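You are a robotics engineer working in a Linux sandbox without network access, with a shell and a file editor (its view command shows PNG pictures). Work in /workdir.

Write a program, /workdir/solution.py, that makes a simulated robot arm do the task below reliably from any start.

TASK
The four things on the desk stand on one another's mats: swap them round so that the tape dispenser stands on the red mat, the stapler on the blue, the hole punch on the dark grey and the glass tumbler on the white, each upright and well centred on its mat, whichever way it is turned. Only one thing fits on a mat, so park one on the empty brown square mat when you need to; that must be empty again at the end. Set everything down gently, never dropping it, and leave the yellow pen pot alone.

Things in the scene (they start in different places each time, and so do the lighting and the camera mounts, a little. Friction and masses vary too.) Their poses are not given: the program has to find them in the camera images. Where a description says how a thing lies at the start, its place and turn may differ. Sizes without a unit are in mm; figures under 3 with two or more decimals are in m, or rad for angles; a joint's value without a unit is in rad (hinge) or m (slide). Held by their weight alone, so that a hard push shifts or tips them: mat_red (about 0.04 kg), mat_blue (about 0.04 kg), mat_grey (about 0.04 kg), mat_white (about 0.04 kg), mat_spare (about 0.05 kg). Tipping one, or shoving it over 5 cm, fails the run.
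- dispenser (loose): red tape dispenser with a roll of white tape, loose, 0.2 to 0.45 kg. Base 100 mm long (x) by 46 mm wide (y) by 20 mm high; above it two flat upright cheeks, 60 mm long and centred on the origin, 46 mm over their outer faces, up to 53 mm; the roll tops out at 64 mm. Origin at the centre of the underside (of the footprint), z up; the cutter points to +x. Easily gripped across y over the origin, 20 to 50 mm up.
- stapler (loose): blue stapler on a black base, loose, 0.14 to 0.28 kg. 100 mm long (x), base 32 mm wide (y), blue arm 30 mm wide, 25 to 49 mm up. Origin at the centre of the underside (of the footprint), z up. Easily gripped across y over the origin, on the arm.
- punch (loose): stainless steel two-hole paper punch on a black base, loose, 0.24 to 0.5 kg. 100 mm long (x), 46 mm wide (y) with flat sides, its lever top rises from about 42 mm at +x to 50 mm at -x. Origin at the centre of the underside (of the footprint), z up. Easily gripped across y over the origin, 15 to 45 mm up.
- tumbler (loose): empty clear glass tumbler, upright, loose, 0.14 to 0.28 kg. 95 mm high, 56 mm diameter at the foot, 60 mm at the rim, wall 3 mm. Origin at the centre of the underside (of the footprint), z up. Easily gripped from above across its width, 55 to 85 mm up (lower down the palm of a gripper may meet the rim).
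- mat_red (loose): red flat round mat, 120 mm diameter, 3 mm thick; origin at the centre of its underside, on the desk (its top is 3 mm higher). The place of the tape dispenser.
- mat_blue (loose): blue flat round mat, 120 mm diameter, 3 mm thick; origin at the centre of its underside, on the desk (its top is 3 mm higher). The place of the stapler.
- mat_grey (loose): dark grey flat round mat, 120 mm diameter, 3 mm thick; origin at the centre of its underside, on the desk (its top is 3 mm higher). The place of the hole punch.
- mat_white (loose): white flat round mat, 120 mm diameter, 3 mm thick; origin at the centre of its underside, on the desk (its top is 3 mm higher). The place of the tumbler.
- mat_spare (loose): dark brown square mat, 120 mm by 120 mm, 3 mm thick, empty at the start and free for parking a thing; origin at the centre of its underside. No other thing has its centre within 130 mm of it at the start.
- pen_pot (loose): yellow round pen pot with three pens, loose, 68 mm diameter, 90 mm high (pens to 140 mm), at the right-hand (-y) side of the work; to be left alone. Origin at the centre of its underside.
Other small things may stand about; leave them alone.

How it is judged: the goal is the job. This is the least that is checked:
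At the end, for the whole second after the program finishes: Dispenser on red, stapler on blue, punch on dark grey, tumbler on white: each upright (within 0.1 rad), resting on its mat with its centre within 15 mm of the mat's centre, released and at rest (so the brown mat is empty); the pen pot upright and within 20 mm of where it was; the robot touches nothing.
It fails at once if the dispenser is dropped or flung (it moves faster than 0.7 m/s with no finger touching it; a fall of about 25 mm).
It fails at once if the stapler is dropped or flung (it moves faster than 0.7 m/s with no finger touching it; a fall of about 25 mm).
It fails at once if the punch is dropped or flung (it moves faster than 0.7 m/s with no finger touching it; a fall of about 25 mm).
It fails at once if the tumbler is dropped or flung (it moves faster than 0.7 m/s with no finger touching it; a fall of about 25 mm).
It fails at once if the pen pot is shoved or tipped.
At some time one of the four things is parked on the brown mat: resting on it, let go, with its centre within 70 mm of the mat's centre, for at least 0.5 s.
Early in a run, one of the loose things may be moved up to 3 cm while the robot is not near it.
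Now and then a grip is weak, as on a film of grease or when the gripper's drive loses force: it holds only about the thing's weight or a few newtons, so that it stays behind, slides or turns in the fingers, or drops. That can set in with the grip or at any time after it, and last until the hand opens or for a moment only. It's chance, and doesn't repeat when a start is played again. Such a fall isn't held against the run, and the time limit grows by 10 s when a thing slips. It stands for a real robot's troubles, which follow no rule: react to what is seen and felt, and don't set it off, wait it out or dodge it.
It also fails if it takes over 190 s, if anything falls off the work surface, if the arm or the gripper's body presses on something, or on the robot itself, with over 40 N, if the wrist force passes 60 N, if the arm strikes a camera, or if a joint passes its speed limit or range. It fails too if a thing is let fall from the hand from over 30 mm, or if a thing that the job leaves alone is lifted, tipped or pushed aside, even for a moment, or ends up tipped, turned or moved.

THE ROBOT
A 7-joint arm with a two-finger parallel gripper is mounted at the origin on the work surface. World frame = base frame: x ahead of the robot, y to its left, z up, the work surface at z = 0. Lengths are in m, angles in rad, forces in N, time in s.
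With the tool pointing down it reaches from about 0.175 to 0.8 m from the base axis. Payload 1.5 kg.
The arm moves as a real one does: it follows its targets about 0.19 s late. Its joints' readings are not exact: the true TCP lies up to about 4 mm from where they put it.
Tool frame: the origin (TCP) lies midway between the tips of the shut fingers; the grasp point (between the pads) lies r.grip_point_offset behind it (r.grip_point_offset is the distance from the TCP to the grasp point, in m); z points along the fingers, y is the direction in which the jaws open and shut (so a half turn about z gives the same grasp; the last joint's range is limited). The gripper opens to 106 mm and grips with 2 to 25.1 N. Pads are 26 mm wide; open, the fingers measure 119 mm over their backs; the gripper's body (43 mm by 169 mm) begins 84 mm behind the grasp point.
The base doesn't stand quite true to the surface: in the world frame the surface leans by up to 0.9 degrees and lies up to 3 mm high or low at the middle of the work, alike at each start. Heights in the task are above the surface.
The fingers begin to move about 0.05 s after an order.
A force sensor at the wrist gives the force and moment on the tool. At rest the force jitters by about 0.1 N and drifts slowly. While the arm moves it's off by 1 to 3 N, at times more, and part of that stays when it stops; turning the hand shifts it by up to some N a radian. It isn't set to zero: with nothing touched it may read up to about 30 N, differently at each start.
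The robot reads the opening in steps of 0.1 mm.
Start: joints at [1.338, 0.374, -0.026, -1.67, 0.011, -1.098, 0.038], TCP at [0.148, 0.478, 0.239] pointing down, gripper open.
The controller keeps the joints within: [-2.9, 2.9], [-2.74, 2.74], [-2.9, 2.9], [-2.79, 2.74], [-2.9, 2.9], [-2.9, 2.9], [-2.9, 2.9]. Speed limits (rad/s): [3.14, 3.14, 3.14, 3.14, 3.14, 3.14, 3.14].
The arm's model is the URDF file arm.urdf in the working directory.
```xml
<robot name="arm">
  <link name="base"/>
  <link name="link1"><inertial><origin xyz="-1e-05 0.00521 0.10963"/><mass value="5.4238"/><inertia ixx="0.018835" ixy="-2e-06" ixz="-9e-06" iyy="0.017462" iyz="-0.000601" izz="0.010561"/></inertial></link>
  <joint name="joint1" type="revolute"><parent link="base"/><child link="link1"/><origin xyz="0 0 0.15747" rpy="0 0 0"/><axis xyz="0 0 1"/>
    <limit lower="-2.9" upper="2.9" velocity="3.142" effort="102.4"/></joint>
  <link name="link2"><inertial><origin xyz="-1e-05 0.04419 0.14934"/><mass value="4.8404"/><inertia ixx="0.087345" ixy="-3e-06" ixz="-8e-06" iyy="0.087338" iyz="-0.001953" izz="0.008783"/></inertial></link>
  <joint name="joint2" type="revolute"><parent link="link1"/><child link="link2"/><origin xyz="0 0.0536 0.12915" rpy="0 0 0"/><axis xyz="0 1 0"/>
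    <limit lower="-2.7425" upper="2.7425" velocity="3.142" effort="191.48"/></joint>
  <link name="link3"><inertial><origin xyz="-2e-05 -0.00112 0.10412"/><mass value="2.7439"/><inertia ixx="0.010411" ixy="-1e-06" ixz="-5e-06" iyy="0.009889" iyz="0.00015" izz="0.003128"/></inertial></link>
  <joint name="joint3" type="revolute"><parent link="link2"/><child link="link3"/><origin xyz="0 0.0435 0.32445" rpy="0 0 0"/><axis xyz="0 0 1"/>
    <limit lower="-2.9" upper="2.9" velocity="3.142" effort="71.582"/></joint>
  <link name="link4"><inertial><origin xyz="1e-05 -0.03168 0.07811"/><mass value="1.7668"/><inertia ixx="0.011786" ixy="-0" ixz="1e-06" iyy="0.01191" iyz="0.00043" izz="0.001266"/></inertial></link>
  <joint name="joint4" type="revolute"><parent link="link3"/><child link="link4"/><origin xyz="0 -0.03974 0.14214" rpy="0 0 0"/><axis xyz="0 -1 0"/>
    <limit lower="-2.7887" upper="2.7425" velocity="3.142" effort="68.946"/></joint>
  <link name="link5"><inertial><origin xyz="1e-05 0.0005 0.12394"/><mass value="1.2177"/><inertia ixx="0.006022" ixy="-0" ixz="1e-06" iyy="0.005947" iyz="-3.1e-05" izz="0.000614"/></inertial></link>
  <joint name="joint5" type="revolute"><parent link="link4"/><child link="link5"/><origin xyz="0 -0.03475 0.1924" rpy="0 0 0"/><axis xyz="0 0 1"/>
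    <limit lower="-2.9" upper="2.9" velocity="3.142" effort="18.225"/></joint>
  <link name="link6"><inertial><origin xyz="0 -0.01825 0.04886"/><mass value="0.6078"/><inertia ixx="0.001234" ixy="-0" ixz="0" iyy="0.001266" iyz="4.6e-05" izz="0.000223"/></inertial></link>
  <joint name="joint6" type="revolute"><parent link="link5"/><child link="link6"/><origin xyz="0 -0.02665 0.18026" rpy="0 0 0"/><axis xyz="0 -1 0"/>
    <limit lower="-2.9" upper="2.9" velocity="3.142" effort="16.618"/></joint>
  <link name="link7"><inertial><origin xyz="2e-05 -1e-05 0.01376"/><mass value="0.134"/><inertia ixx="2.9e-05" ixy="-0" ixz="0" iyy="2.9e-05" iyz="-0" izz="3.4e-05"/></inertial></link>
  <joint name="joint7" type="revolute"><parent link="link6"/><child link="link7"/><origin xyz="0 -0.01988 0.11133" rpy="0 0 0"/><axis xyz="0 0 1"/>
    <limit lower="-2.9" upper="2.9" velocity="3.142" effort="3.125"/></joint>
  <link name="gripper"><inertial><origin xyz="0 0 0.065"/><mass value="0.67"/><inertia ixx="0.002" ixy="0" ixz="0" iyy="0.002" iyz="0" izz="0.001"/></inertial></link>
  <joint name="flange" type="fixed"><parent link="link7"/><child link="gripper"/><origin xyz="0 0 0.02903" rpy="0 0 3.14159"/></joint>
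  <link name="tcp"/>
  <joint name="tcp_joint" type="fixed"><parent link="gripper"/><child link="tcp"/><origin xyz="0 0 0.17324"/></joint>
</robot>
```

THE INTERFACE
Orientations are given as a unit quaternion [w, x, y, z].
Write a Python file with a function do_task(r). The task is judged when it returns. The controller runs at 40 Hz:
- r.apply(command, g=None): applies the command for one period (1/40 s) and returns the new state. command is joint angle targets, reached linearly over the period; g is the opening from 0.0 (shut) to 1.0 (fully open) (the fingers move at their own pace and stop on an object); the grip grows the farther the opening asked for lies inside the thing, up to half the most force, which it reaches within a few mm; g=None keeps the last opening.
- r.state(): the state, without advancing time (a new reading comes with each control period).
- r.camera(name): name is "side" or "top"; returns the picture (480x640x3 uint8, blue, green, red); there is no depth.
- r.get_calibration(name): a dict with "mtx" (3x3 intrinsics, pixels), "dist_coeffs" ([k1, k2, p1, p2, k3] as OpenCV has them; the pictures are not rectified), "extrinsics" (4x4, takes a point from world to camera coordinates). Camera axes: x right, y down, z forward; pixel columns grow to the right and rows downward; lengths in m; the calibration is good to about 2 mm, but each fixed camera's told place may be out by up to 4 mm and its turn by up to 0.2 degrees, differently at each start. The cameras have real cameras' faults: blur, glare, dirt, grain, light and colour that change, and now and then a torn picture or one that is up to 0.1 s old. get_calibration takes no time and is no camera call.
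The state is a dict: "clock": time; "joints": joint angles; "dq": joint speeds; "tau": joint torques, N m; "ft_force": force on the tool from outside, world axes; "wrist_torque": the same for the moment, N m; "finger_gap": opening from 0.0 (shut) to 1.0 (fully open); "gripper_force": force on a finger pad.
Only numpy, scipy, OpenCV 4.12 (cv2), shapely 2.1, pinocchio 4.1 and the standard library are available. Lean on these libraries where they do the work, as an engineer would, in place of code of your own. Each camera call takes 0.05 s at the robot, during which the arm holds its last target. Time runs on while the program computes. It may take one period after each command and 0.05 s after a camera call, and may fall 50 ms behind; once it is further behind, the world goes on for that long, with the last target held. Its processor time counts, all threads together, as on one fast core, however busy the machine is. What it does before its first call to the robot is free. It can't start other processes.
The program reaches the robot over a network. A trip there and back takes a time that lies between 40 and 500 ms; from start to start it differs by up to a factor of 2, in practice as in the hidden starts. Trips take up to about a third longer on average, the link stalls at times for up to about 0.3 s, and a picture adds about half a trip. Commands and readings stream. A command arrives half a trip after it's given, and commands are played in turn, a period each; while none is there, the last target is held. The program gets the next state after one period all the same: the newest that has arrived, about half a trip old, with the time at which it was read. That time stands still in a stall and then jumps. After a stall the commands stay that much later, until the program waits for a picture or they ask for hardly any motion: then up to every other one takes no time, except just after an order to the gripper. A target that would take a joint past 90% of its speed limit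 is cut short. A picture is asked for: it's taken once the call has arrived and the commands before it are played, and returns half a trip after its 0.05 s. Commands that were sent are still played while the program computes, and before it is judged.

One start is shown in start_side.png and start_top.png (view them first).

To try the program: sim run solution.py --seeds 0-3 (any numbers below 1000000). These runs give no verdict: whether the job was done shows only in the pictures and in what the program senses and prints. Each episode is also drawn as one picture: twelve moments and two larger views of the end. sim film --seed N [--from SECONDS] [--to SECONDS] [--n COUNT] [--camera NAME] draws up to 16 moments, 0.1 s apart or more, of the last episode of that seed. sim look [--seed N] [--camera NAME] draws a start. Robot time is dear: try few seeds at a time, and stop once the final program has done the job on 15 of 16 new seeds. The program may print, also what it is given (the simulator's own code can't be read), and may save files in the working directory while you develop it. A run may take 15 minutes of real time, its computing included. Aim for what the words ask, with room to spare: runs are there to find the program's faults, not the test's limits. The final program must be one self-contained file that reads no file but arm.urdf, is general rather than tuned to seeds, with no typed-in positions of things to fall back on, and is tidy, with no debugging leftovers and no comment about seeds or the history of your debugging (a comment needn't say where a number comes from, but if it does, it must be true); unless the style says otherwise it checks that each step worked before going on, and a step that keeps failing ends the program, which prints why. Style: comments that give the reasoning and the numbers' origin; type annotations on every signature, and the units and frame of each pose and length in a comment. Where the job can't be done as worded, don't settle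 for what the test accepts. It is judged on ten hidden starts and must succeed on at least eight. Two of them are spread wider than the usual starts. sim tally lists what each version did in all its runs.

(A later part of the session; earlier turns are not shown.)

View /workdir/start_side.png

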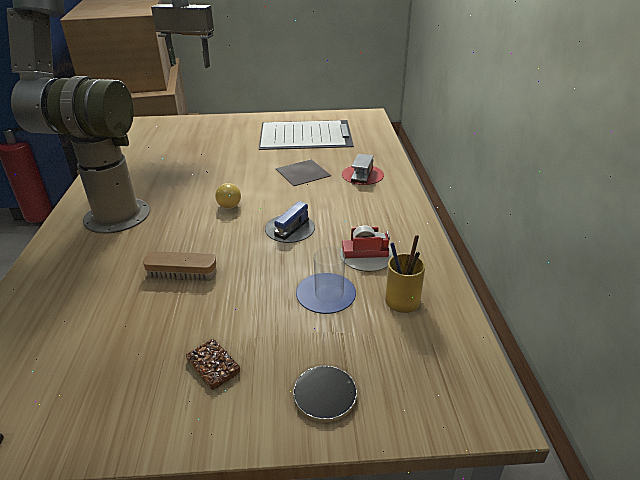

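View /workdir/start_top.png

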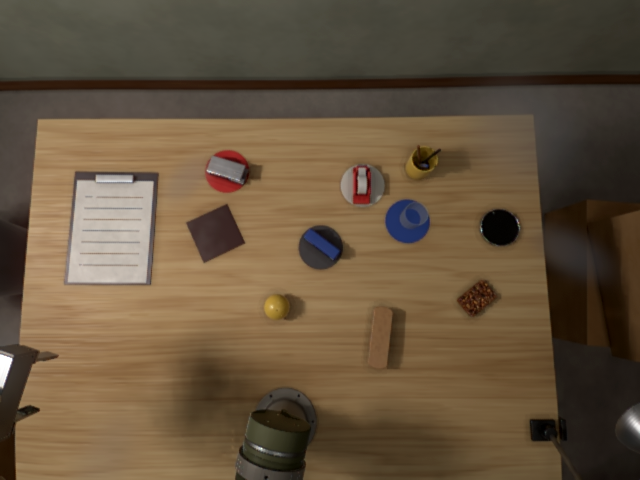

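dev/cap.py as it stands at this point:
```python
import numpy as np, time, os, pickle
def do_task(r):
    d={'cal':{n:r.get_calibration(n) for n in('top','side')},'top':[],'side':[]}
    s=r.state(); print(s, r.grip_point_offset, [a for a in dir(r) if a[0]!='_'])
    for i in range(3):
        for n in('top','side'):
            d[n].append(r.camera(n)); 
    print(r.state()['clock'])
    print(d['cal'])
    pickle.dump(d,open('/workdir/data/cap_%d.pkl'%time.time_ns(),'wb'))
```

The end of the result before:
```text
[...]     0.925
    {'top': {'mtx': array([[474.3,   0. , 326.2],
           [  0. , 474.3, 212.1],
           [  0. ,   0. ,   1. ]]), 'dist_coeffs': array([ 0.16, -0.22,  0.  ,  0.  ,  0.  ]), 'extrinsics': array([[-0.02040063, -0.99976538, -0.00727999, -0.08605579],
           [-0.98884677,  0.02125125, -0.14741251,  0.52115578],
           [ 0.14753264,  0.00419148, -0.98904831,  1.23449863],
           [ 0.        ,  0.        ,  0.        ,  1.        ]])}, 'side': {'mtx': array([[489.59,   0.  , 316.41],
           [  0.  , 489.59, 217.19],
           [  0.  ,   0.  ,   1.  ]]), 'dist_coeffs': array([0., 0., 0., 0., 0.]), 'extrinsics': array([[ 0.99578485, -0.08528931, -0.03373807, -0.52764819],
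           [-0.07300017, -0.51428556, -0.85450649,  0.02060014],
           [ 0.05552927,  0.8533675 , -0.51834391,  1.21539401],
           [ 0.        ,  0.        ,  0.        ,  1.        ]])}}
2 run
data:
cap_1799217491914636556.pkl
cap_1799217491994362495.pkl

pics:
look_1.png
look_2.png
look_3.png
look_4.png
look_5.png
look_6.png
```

```bash
cd /workdir; sed -i '/print/d; s/s=r.state().*//' dev/cap.py; rm data/*; sim run dev/cap.py --seeds 0-23 | grep -c ran; ls data | wc -l
cat > dev/sheet.py <<'E'
import pickle,glob,cv2,numpy as np
D=[pickle.load(open(f,'rb')) for f in sorted(glob.glob('data/cap*'))]
for n in('top','side'):
  for k in range(0,len(D),12):
    t=[cv2.putText(d[n][0].copy(),str(k+i),(10,30),0,1,(0,255,0),2) for i,d in enumerate(D[k:k+12])]
    cv2.imwrite(f'pics/sheet_{n}{k}.png',np.vstack([np.hstack(t[j:j+3]) for j in range(0,12,3)]))
E
python3 dev/sheet.py
```

View /workdir/pics/sheet_top0.png

View /workdir/pics/sheet_side0.png

```text
24
24
```

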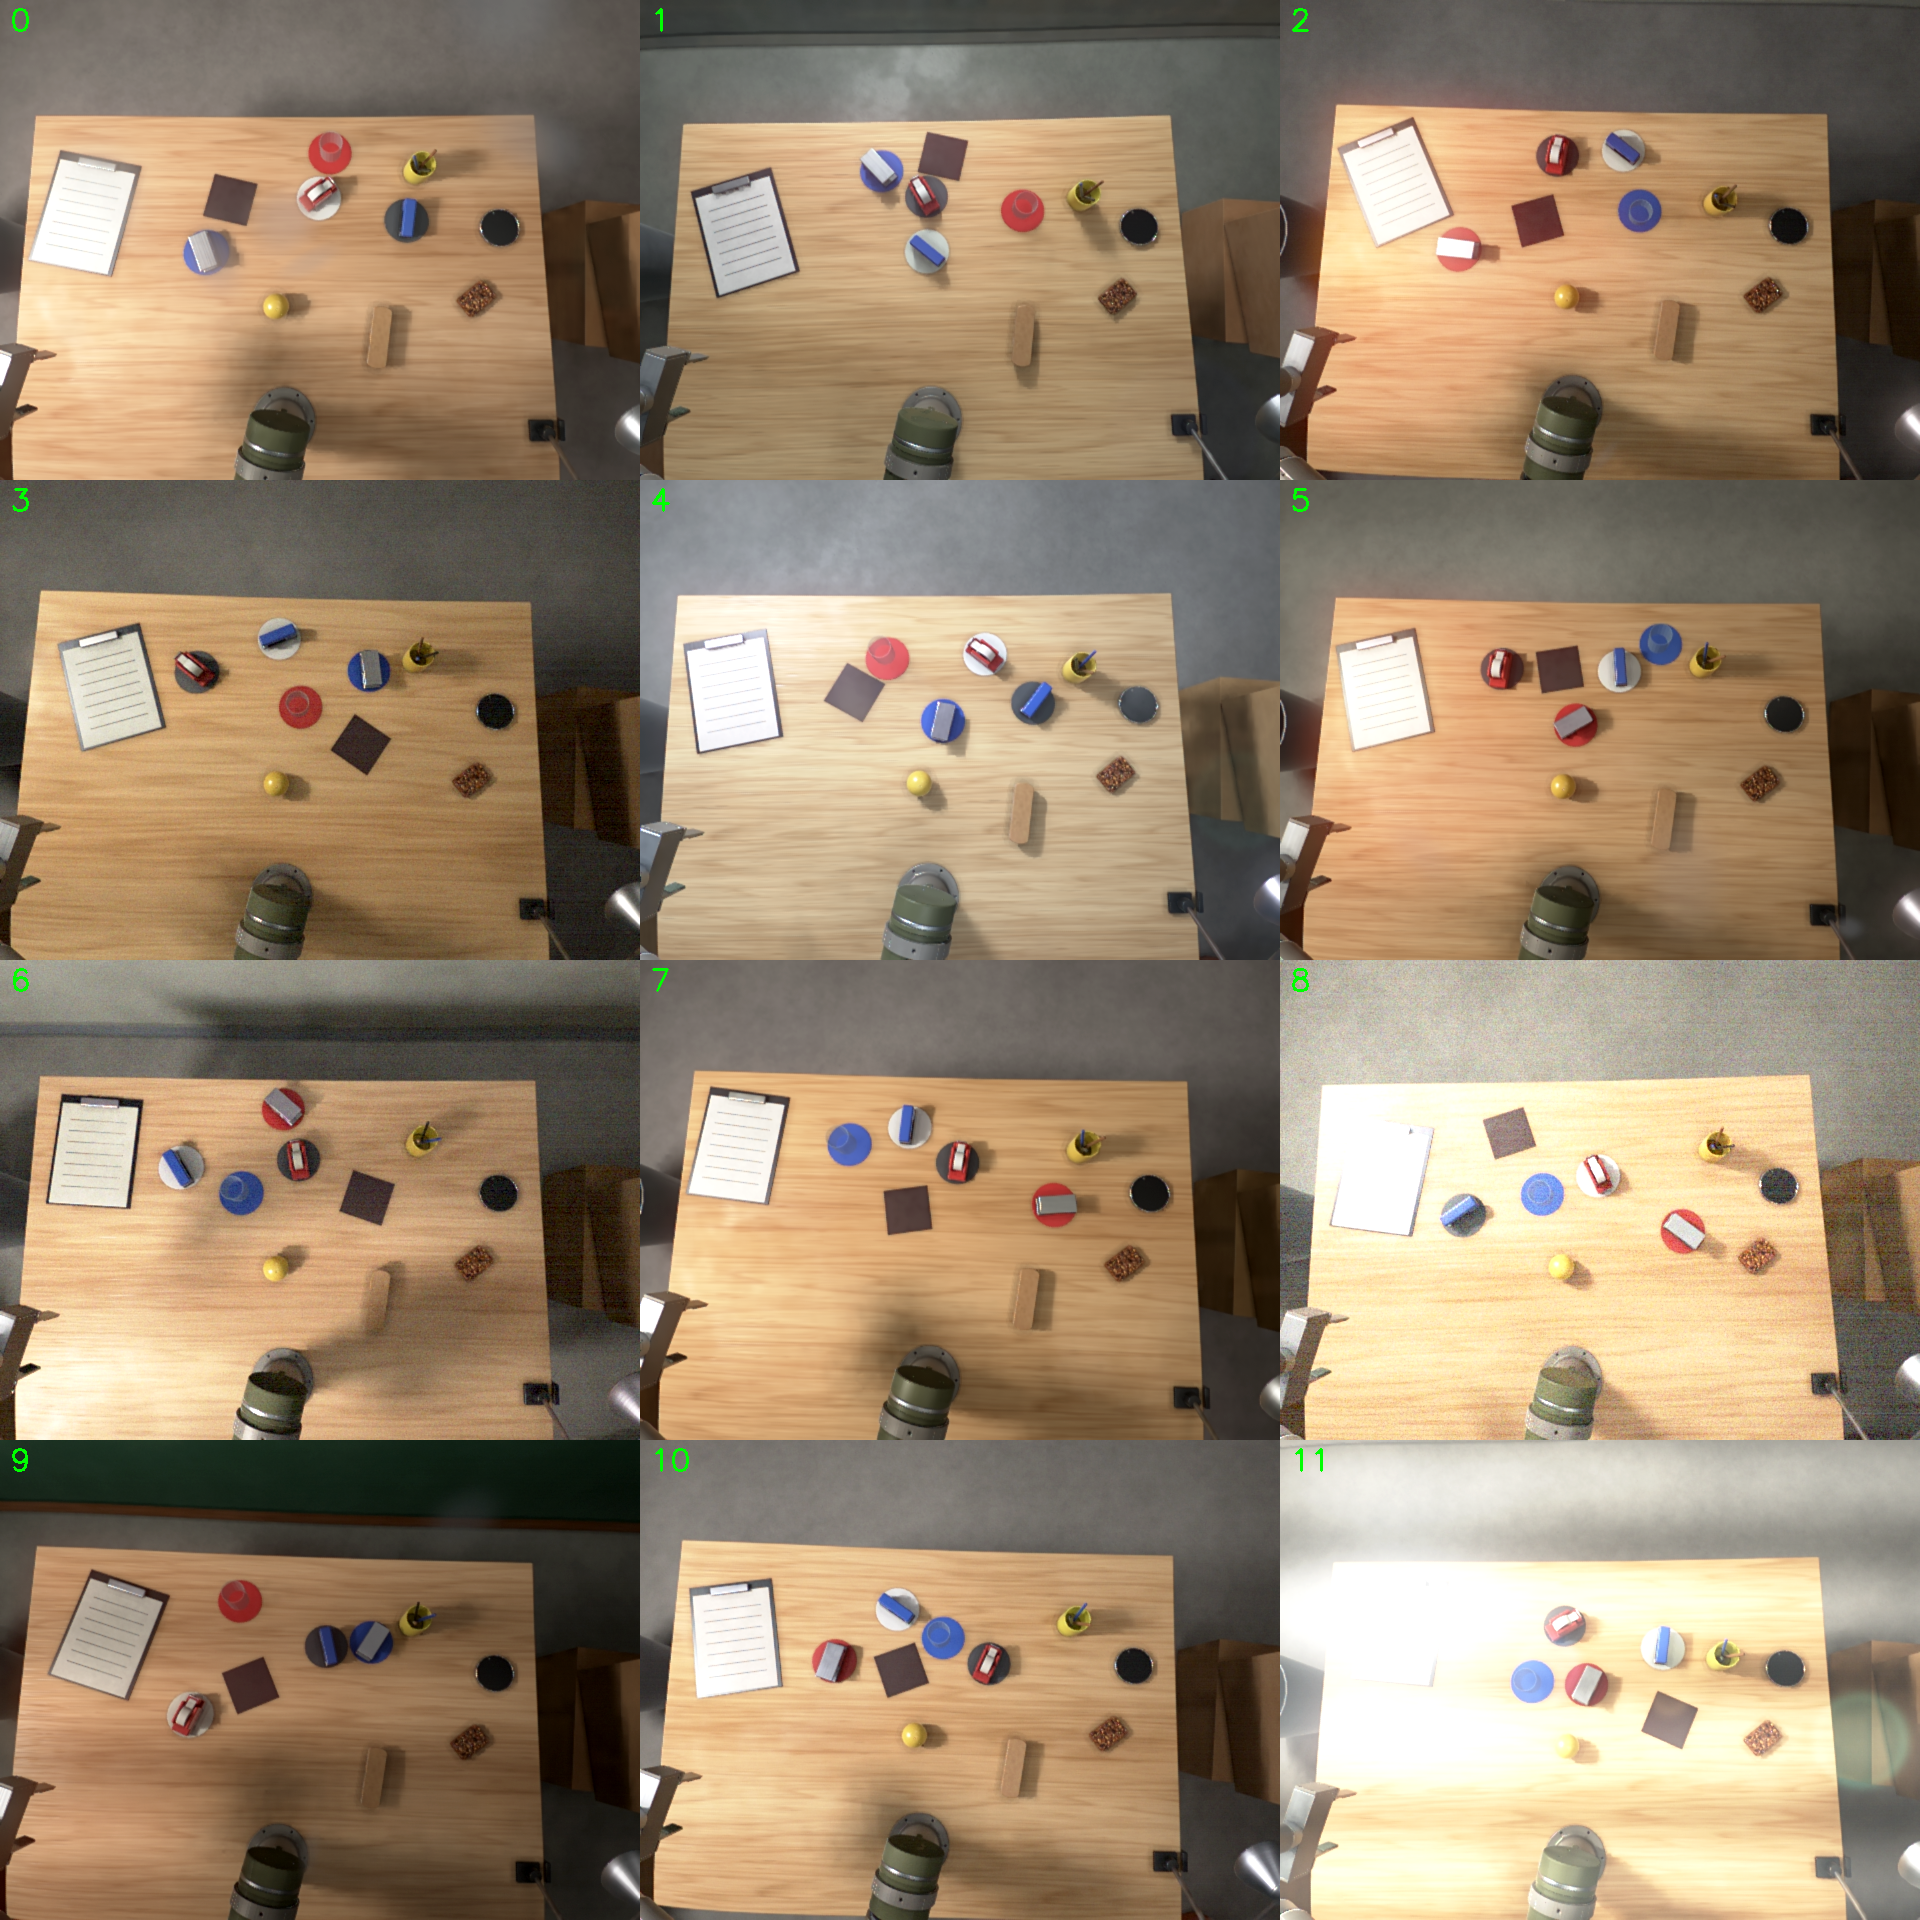

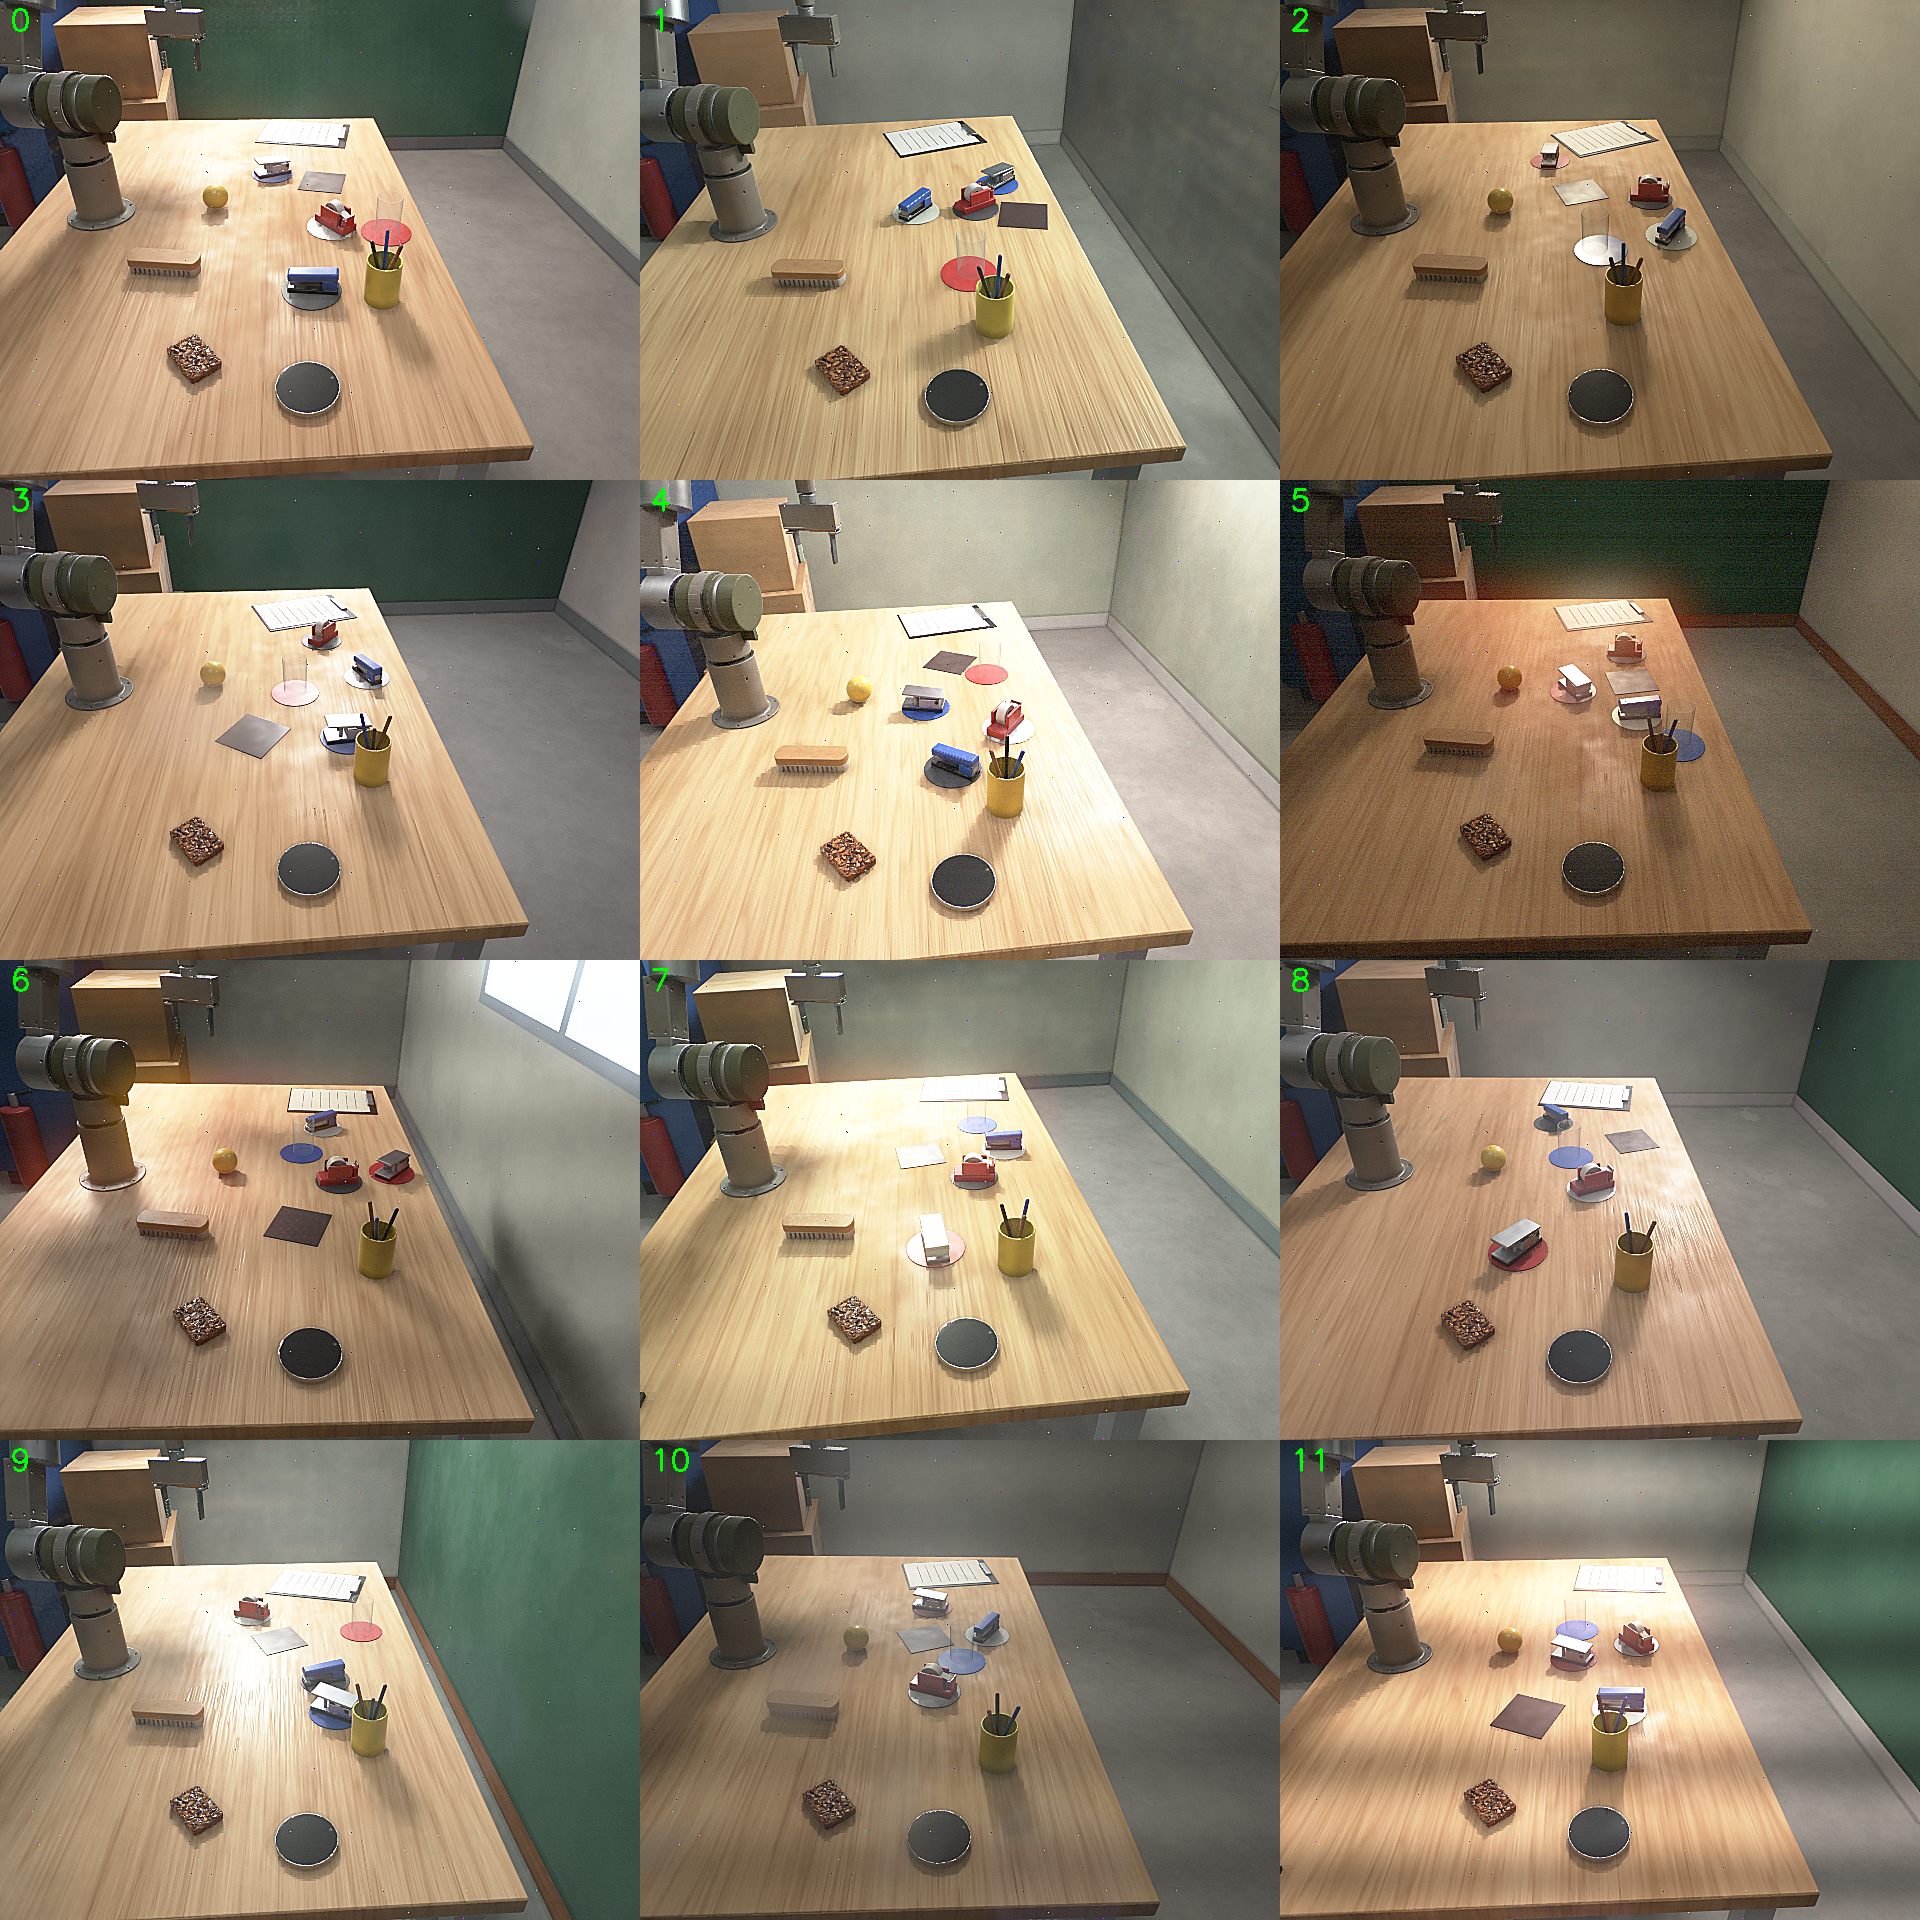

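```bash
cd /workdir; cat > dev/rect.py <<'E'
import pickle,glob,cv2,numpy as np
D=[pickle.load(open(f,'rb')) for f in sorted(glob.glob('data/cap*'))]
def proj(c,P):
    E=c['extrinsics'];p=P@E[:3,:3].T+E[:3,3];x=p[...,:2]/p[...,2:];r2=(x**2).sum(-1,keepdims=True);k=c['dist_coeffs']
    x=x*(1+k[0]*r2+k[1]*r2**2);return x*c['mtx'][0,0]+c['mtx'][:2,2]
def rect(c,im,res=0.001,z=.003):
    X,Y=np.meshgrid(np.arange(.78,.28,-res),np.arange(.4,-.55,-res),indexing='ij')
    uv=proj(c,np.stack([X,Y,X*0+z],-1)).astype('f4');return cv2.remap(im,uv[...,0],uv[...,1],cv2.INTER_CUBIC)
if __name__=='__main__':
  for k in (0,12):
    t=[cv2.putText(rect(d['cal']['top'],np.mean(d['top'],0).astype('u1'),.0014),str(k+i),(10,30),0,1,(0,255,0),2) for i,d in enumerate(D[k:k+12])]
    cv2.imwrite(f'pics/r{k}.png',np.vstack([np.hstack(t[j:j+3]) for j in range(0,12,3)]))
  for n in('top','side'):
    E=D[0]['cal'][n]['extrinsics'];print(np.linalg.inv(E)[:3,3])
E
python3 dev/rect.py
```

View /workdir/pics/r12.png

```text
[ 0.34713878 -0.11165234  1.27366145]
[ 0.46012767 -1.08637572  0.61444831]
```

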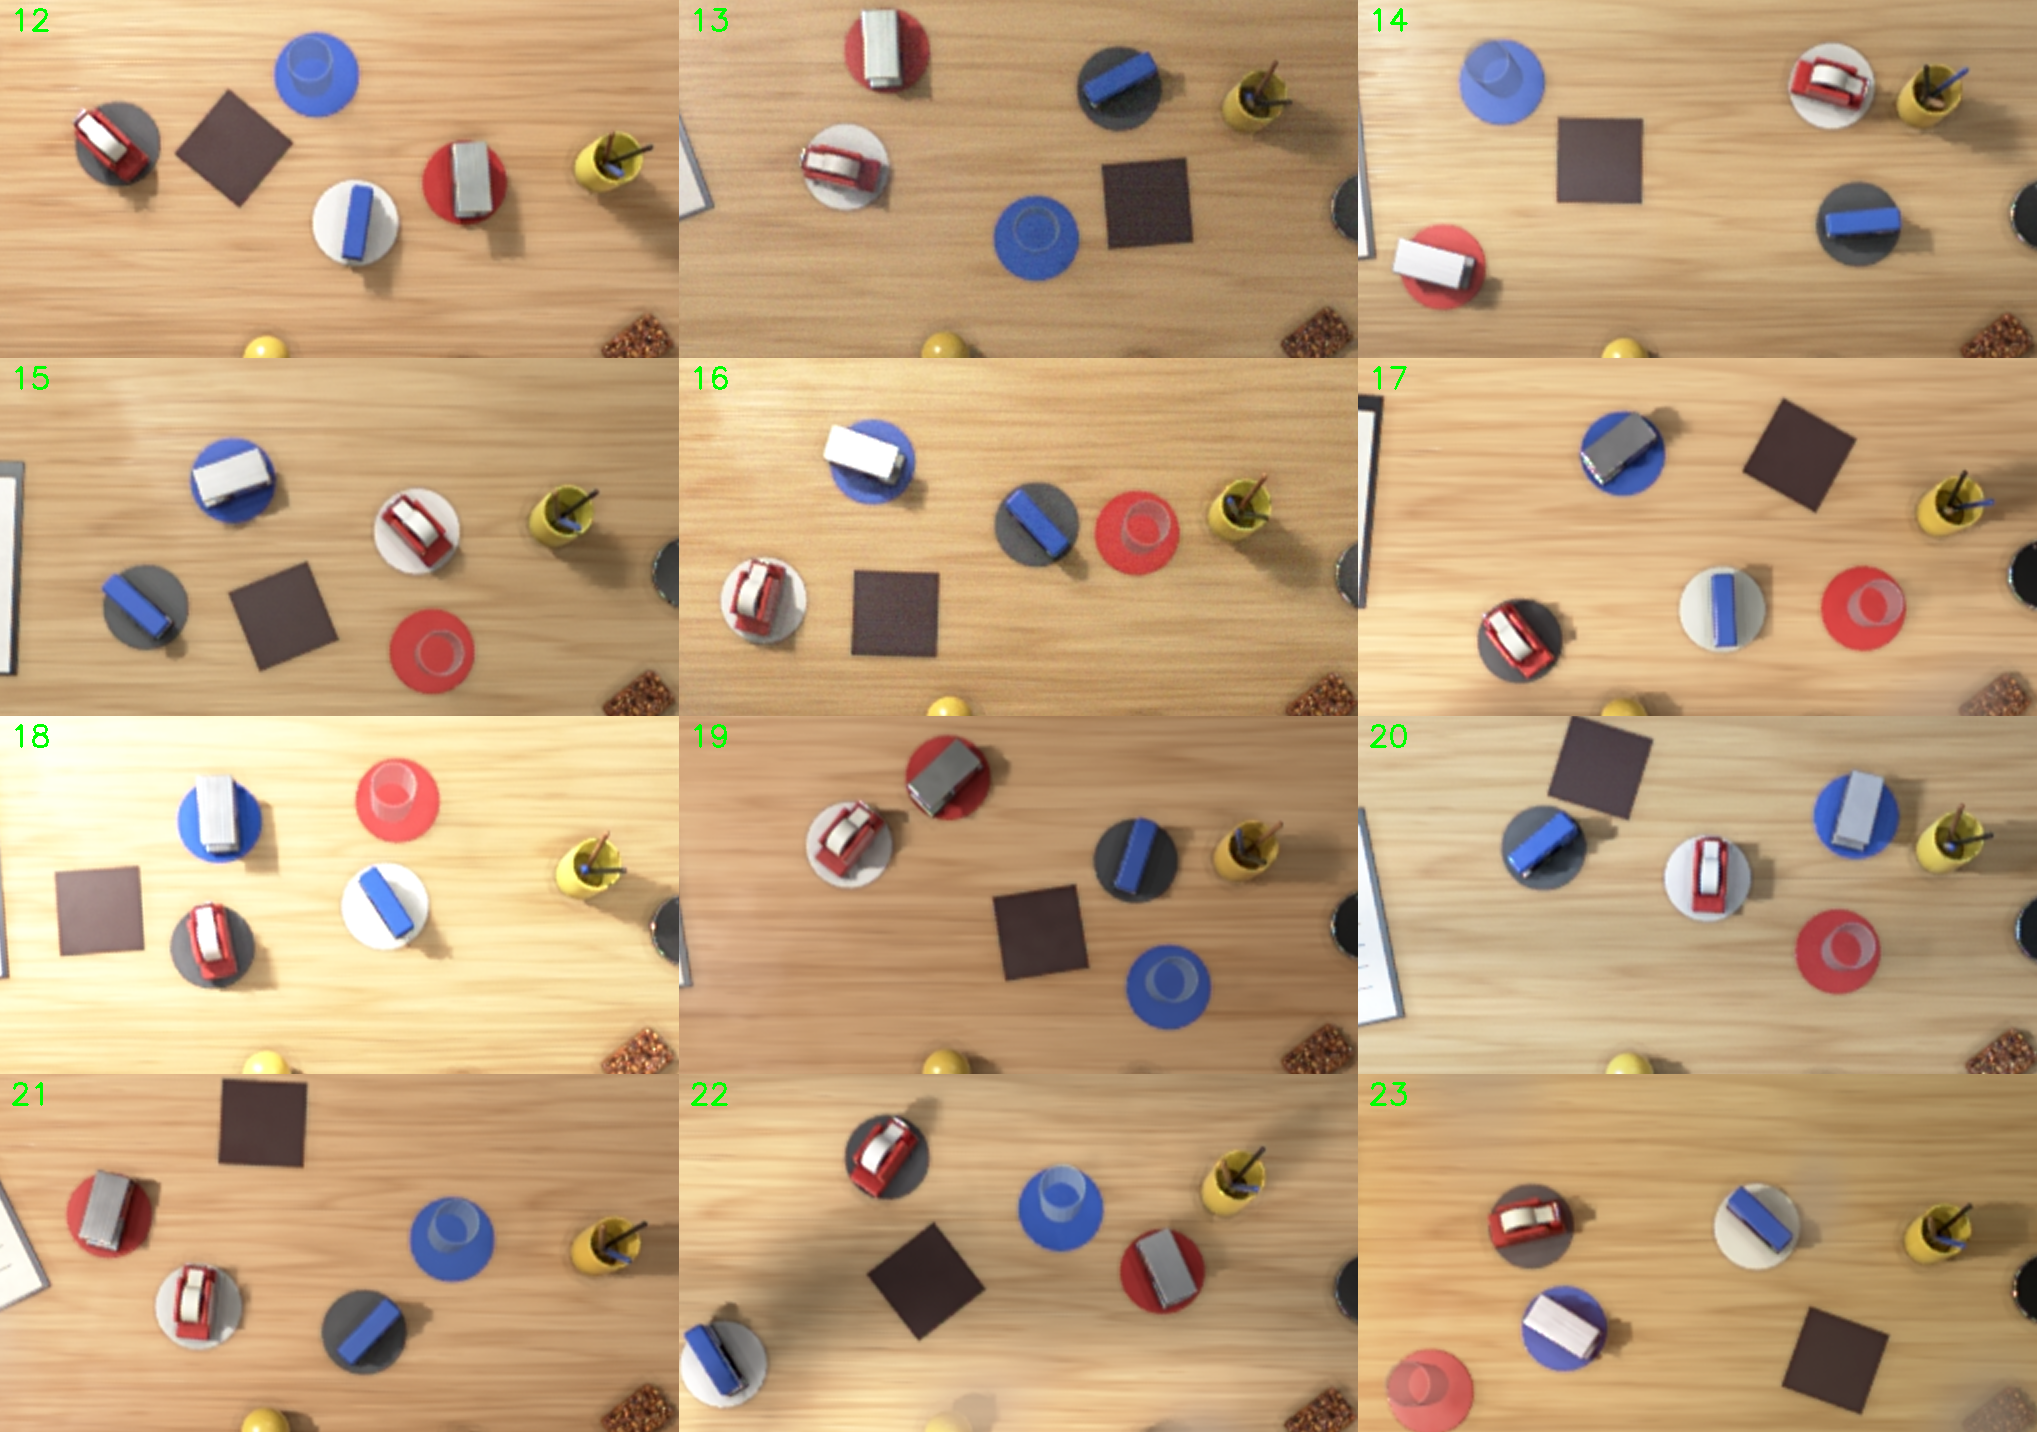

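```bash
cd /workdir; cat > dev/z.py <<'E'
from rect import *
def crop(k,n,u,v,h=36):
    im=np.median(D[k][n],0).astype('u1');return cv2.resize(im[v-h:v+h,u-h:u+h],None,fx=5.5,fy=5.5,interpolation=cv2.INTER_CUBIC)
rows=[[crop(1,'top',286,195),crop(1,'top',241,168),crop(1,'top',286,250),crop(1,'top',383,208),crop(1,'top',445,195)],
[crop(1,'side',336,198),crop(4,'side',285,220),crop(1,'side',276,205),crop(1,'side',330,262),crop(1,'side',355,285)],
[crop(4,'side',365,240),crop(8,'side',236,283),crop(4,'side',314,282),crop(4,'side',346,180),crop(4,'side',366,285)],
[crop(4,'top',345,173),crop(8,'top',403,270),crop(4,'top',393,222),crop(4,'top',246,175),crop(4,'top',440,185)]]
cv2.imwrite('pics/z.png',np.vstack([np.hstack(r) for r in rows]))
cv2.imwrite('pics/z2.png',np.vstack([np.hstack(D[k]['top']) for k in (11,8)]))
E
python3 dev/z.py
```

View /workdir/pics/z.png

View /workdir/pics/z2.png

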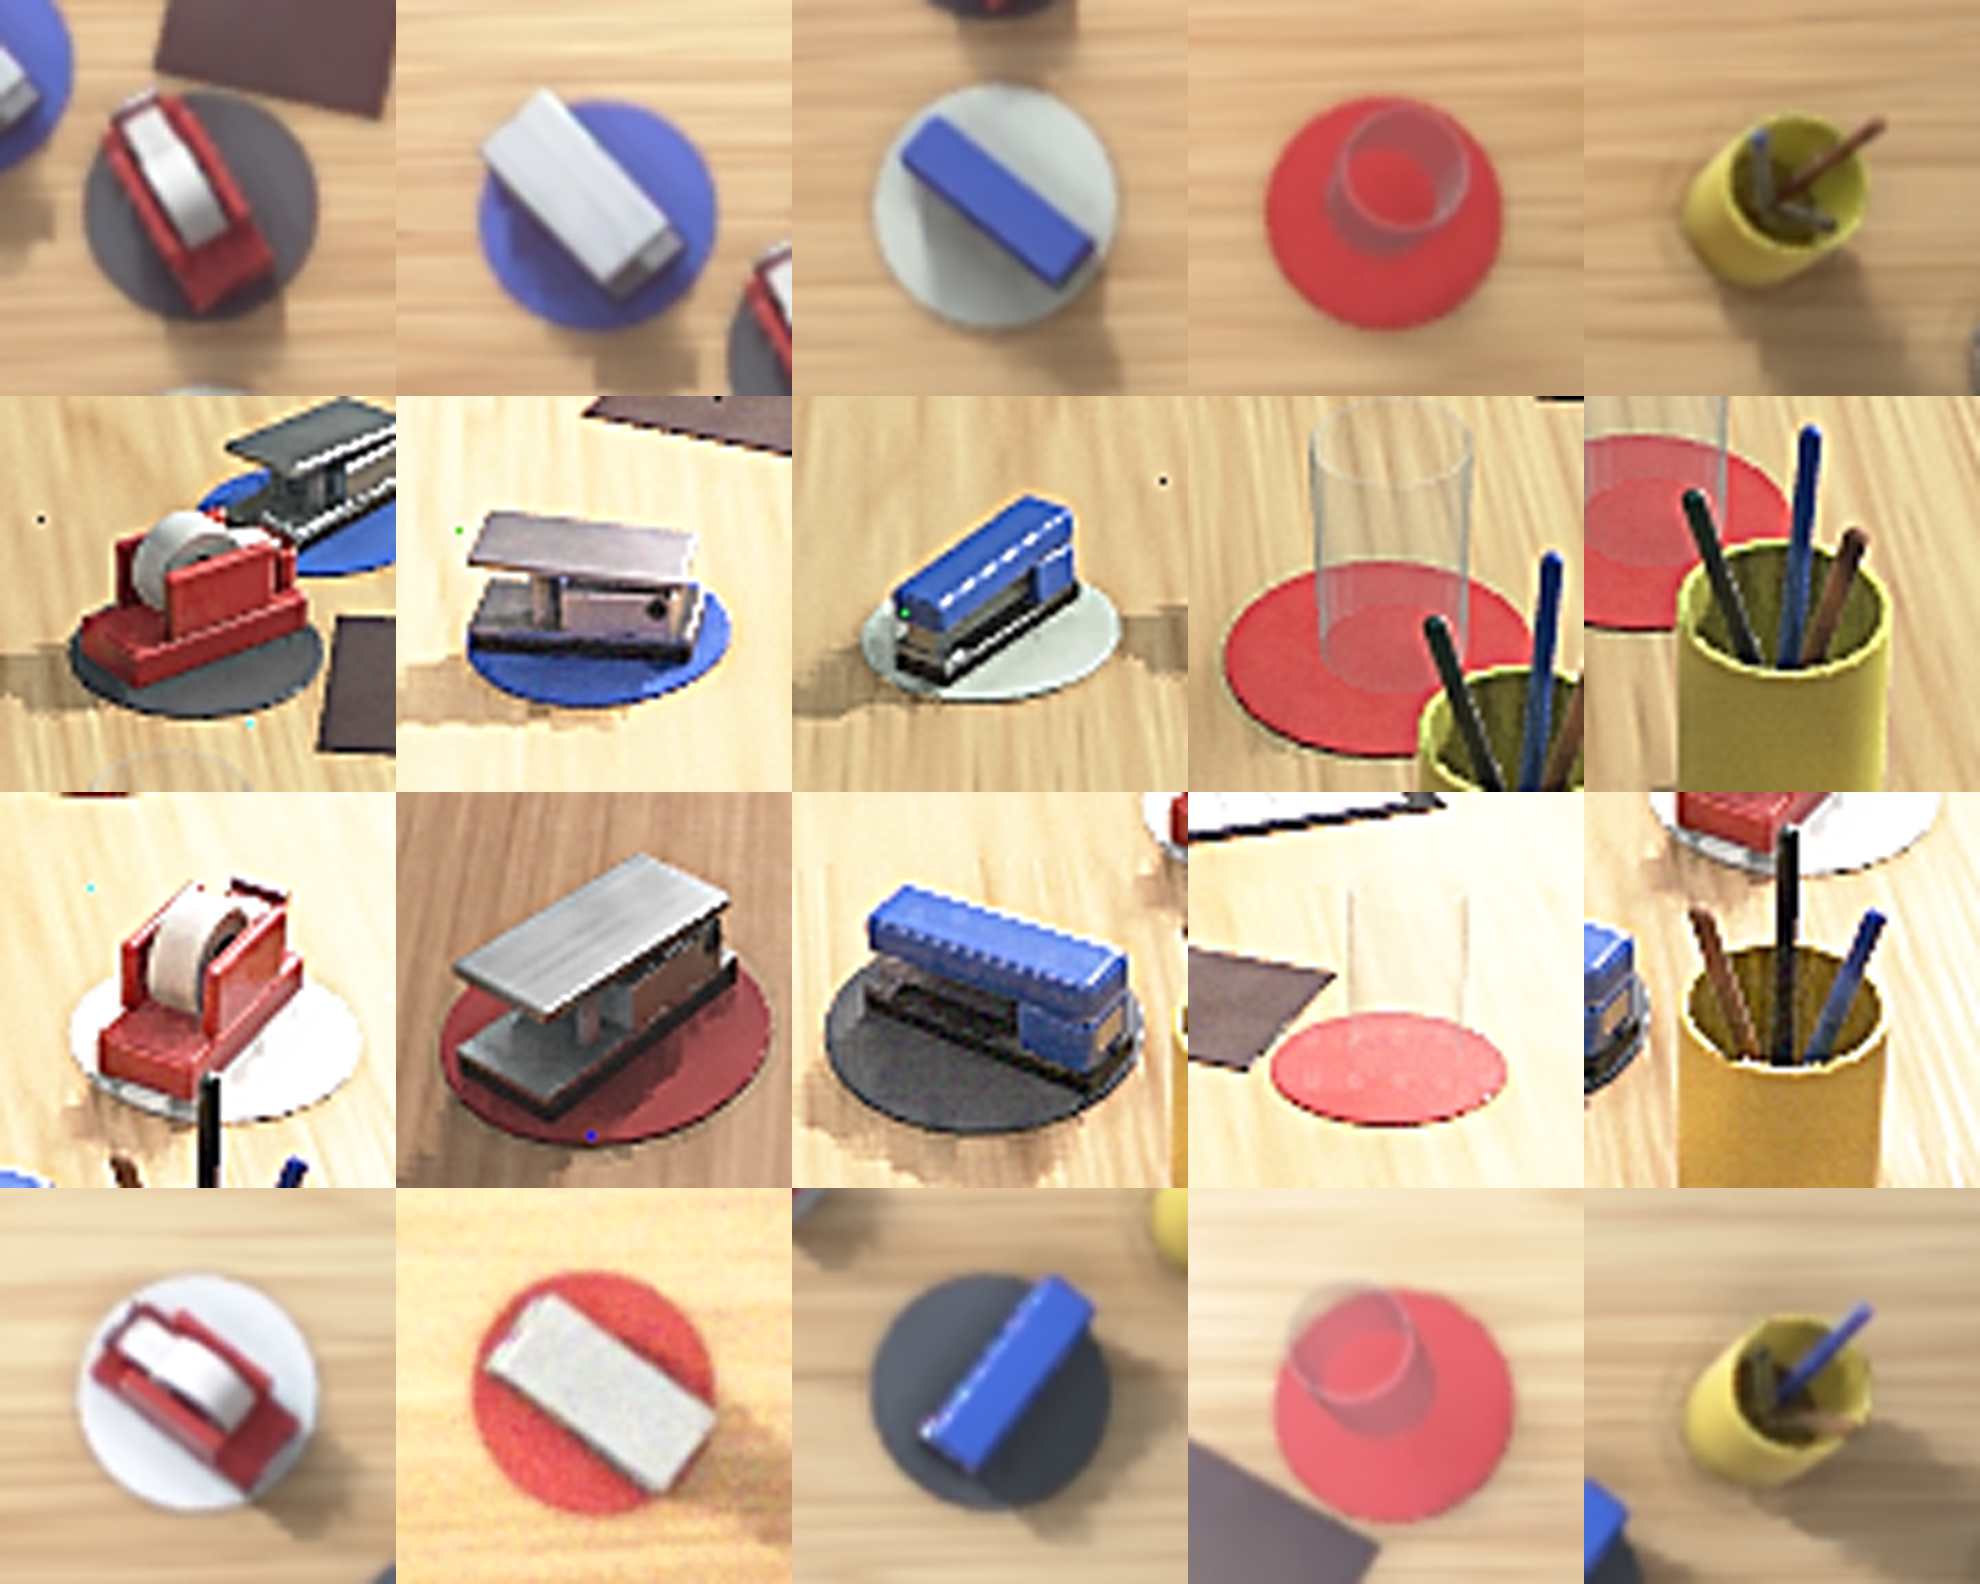

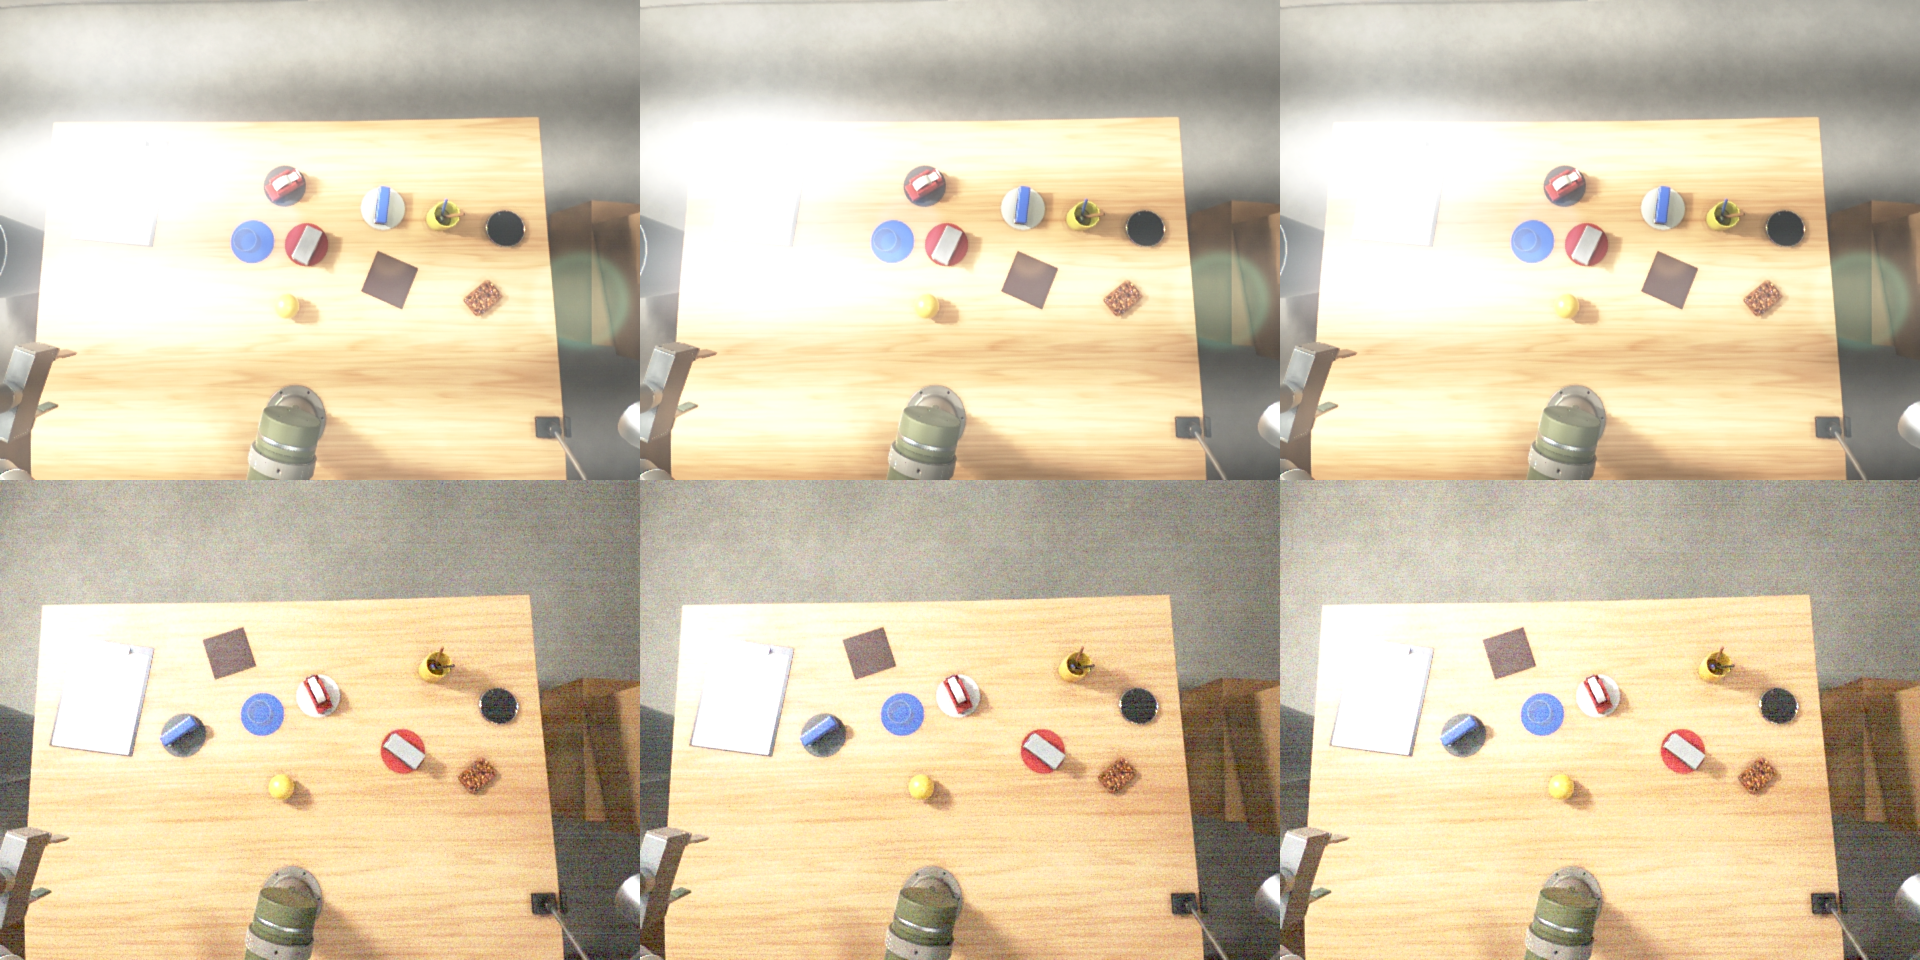

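```bash
cd /workdir; cat > dev/probe.py <<'E'
import numpy as np, pinocchio as pin, pickle, cv2
M=pin.buildModelFromUrdf('arm.urdf');Dd=M.createData();F=M.getFrameId('tcp')
def fk(q):
    pin.framesForwardKinematics(M,Dd,q);return Dd.oMf[F].copy()
def rot(y): return pin.rpy.rpyToMatrix(np.pi,0,y)
def ik(q,p,R):
    q=q.copy()
    for i in range(20):
        T=fk(q);e=np.r_[p-T.translation,pin.log3(R@T.rotation.T)]
        if np.abs(e).max()<1e-6:break
        J=pin.computeFrameJacobian(M,Dd,q,F,pin.LOCAL_WORLD_ALIGNED);J[:,2]=0
        q+=J.T@np.linalg.solve(J@J.T+1e-6*np.eye(6),e)
    return q
def do_task(r):
    s=r.state();S={'q':s['joints'].copy()};L=[]
    T=fk(S['q']);print(T, pin.rpy.matrixToRpy(T.rotation));S['p']=T.translation.copy();S['y']=pin.rpy.matrixToRpy(T.rotation)[2]
    def step(p,y,g=None):
        S['q']=ik(S['q'],p,rot(y));S['p']=p;S['y']=y;s=r.apply(S['q'],g)
        L.append(np.r_[s['clock'],p,fk(s['joints']).translation,s['ft_force'],s['finger_gap'],s['gripper_force']]);return s
    def mv(p,y,T,g=None):
        p0,y0=S['p'],S['y'];p=np.array(p);n=int(T*40)
        for i in range(1,n+1):
            u=i/n;u=u**3*(10-15*u+6*u*u);step(p0+(p-p0)*u,y0+(y-y0)*u,g)
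    y0=S['y']
    mv(S['p'],y0,.5,0.)
    for k,(x,y) in enumerate([(.3,.33),(.72,.25),(.42,0.0),(.66,-.25),(.33,-.15)]):
        yy=y0-1.33+np.arctan2(y,x)
        mv([x,y,.2],yy,1.5);mv([x,y,.015],yy,1.3);mv([x,y,.015],yy,.6)
        f0=np.mean([l[9] for l in L[-5:]]);n0=len(L)
        while S['p'][2]>-.02:
            s=step(S['p']-[0,0,.008/40],yy)
            if s['ft_force'][2]-f0>5:break
        mv(S['p'],yy,.5)
        a=np.array(L[n0:]);i=np.argmax(a[:,9]-f0>2)
        print((x,y),'contact z meas',a[i,6].round(4),'cmd',a[i,3].round(4),'final',a[-1,1:7].round(4),'F',(a[-1,9]-f0).round(1),S['q'].round(2))
        mv([x,y,.2],yy,1.0)
    mv([.25,0,.2],y0-1.33,1);mv([.25,0,.2],y0-1.33,.4,1.)
    cv2.imwrite('/workdir/pics/home.png',np.hstack([r.camera('top'),r.camera('side')]))
    np.save('/workdir/data/probe.npy',np.array(L))
E
sim run dev/probe.py --seeds 2; python3 -c "import matplotlib"
```

```text
seed 2: ran (40.12 s)
  peaks (forces smoothed over 0.04 s; joint_speed as a share of its limit): {'wrist_N': 29.54, 'joint_speed': 0.49}
  printed:
      R =
        0.29481    0.955548 -0.00396249
       0.955528   -0.294831 -0.00642353
    -0.00730626 -0.00189255   -0.999972
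      p = 0.145602 0.474756 0.235991
     [-3.13970005  0.00730632  1.27153127]
    (0.3, 0.33) contact z meas 0.0029 cmd -0.0004 final [ 0.3     0.33   -0.0008  0.3     0.33    0.0028] F 28.5 [ 0.91  0.68 -0.03 -2.03  0.04 -0.43  0.08]
    (0.72, 0.25) contact z meas -0.003 cmd -0.0062 final [ 0.72    0.25   -0.007   0.7201  0.25   -0.0031] F 11.4 [ 0.37  1.17 -0.03 -0.86  0.03 -1.11  0.08]
    (0.42, 0.0) contact z meas 0.0025 cmd -0.0012 final [ 4.200e-01  0.000e+00 -1.800e-03  4.203e-01 -3.000e-04  1.100e-03] F 25.1 [ 0.08  0.66 -0.03 -2.1   0.04 -0.38  0.08]
    (0.66, -0.25) contact z meas -0.005 cmd -0.0088 final [ 0.66   -0.25   -0.0096  0.66   -0.25   -0.0052] F 15.0 [-0.32  1.05 -0.03 -1.14  0.03 -0.95  0.08]
    (0.33, -0.15) contact z meas 0.0028 cmd -0.0002 final [ 3.300e-01 -1.500e-01 -8.000e-04  3.304e-01 -1.502e-01  2.000e-04] F 13.5 [-0.34  0.6  -0.03 -2.26  0.05 -0.27  0.07]
seed 2 drawn, picture: /workdir/pics/film_27_2.png
1 run
Traceback (most recent call last):
  File "<string>", line 1, in <module>
    import matplotlib
ModuleNotFoundError: No module named 'matplotlib'
```

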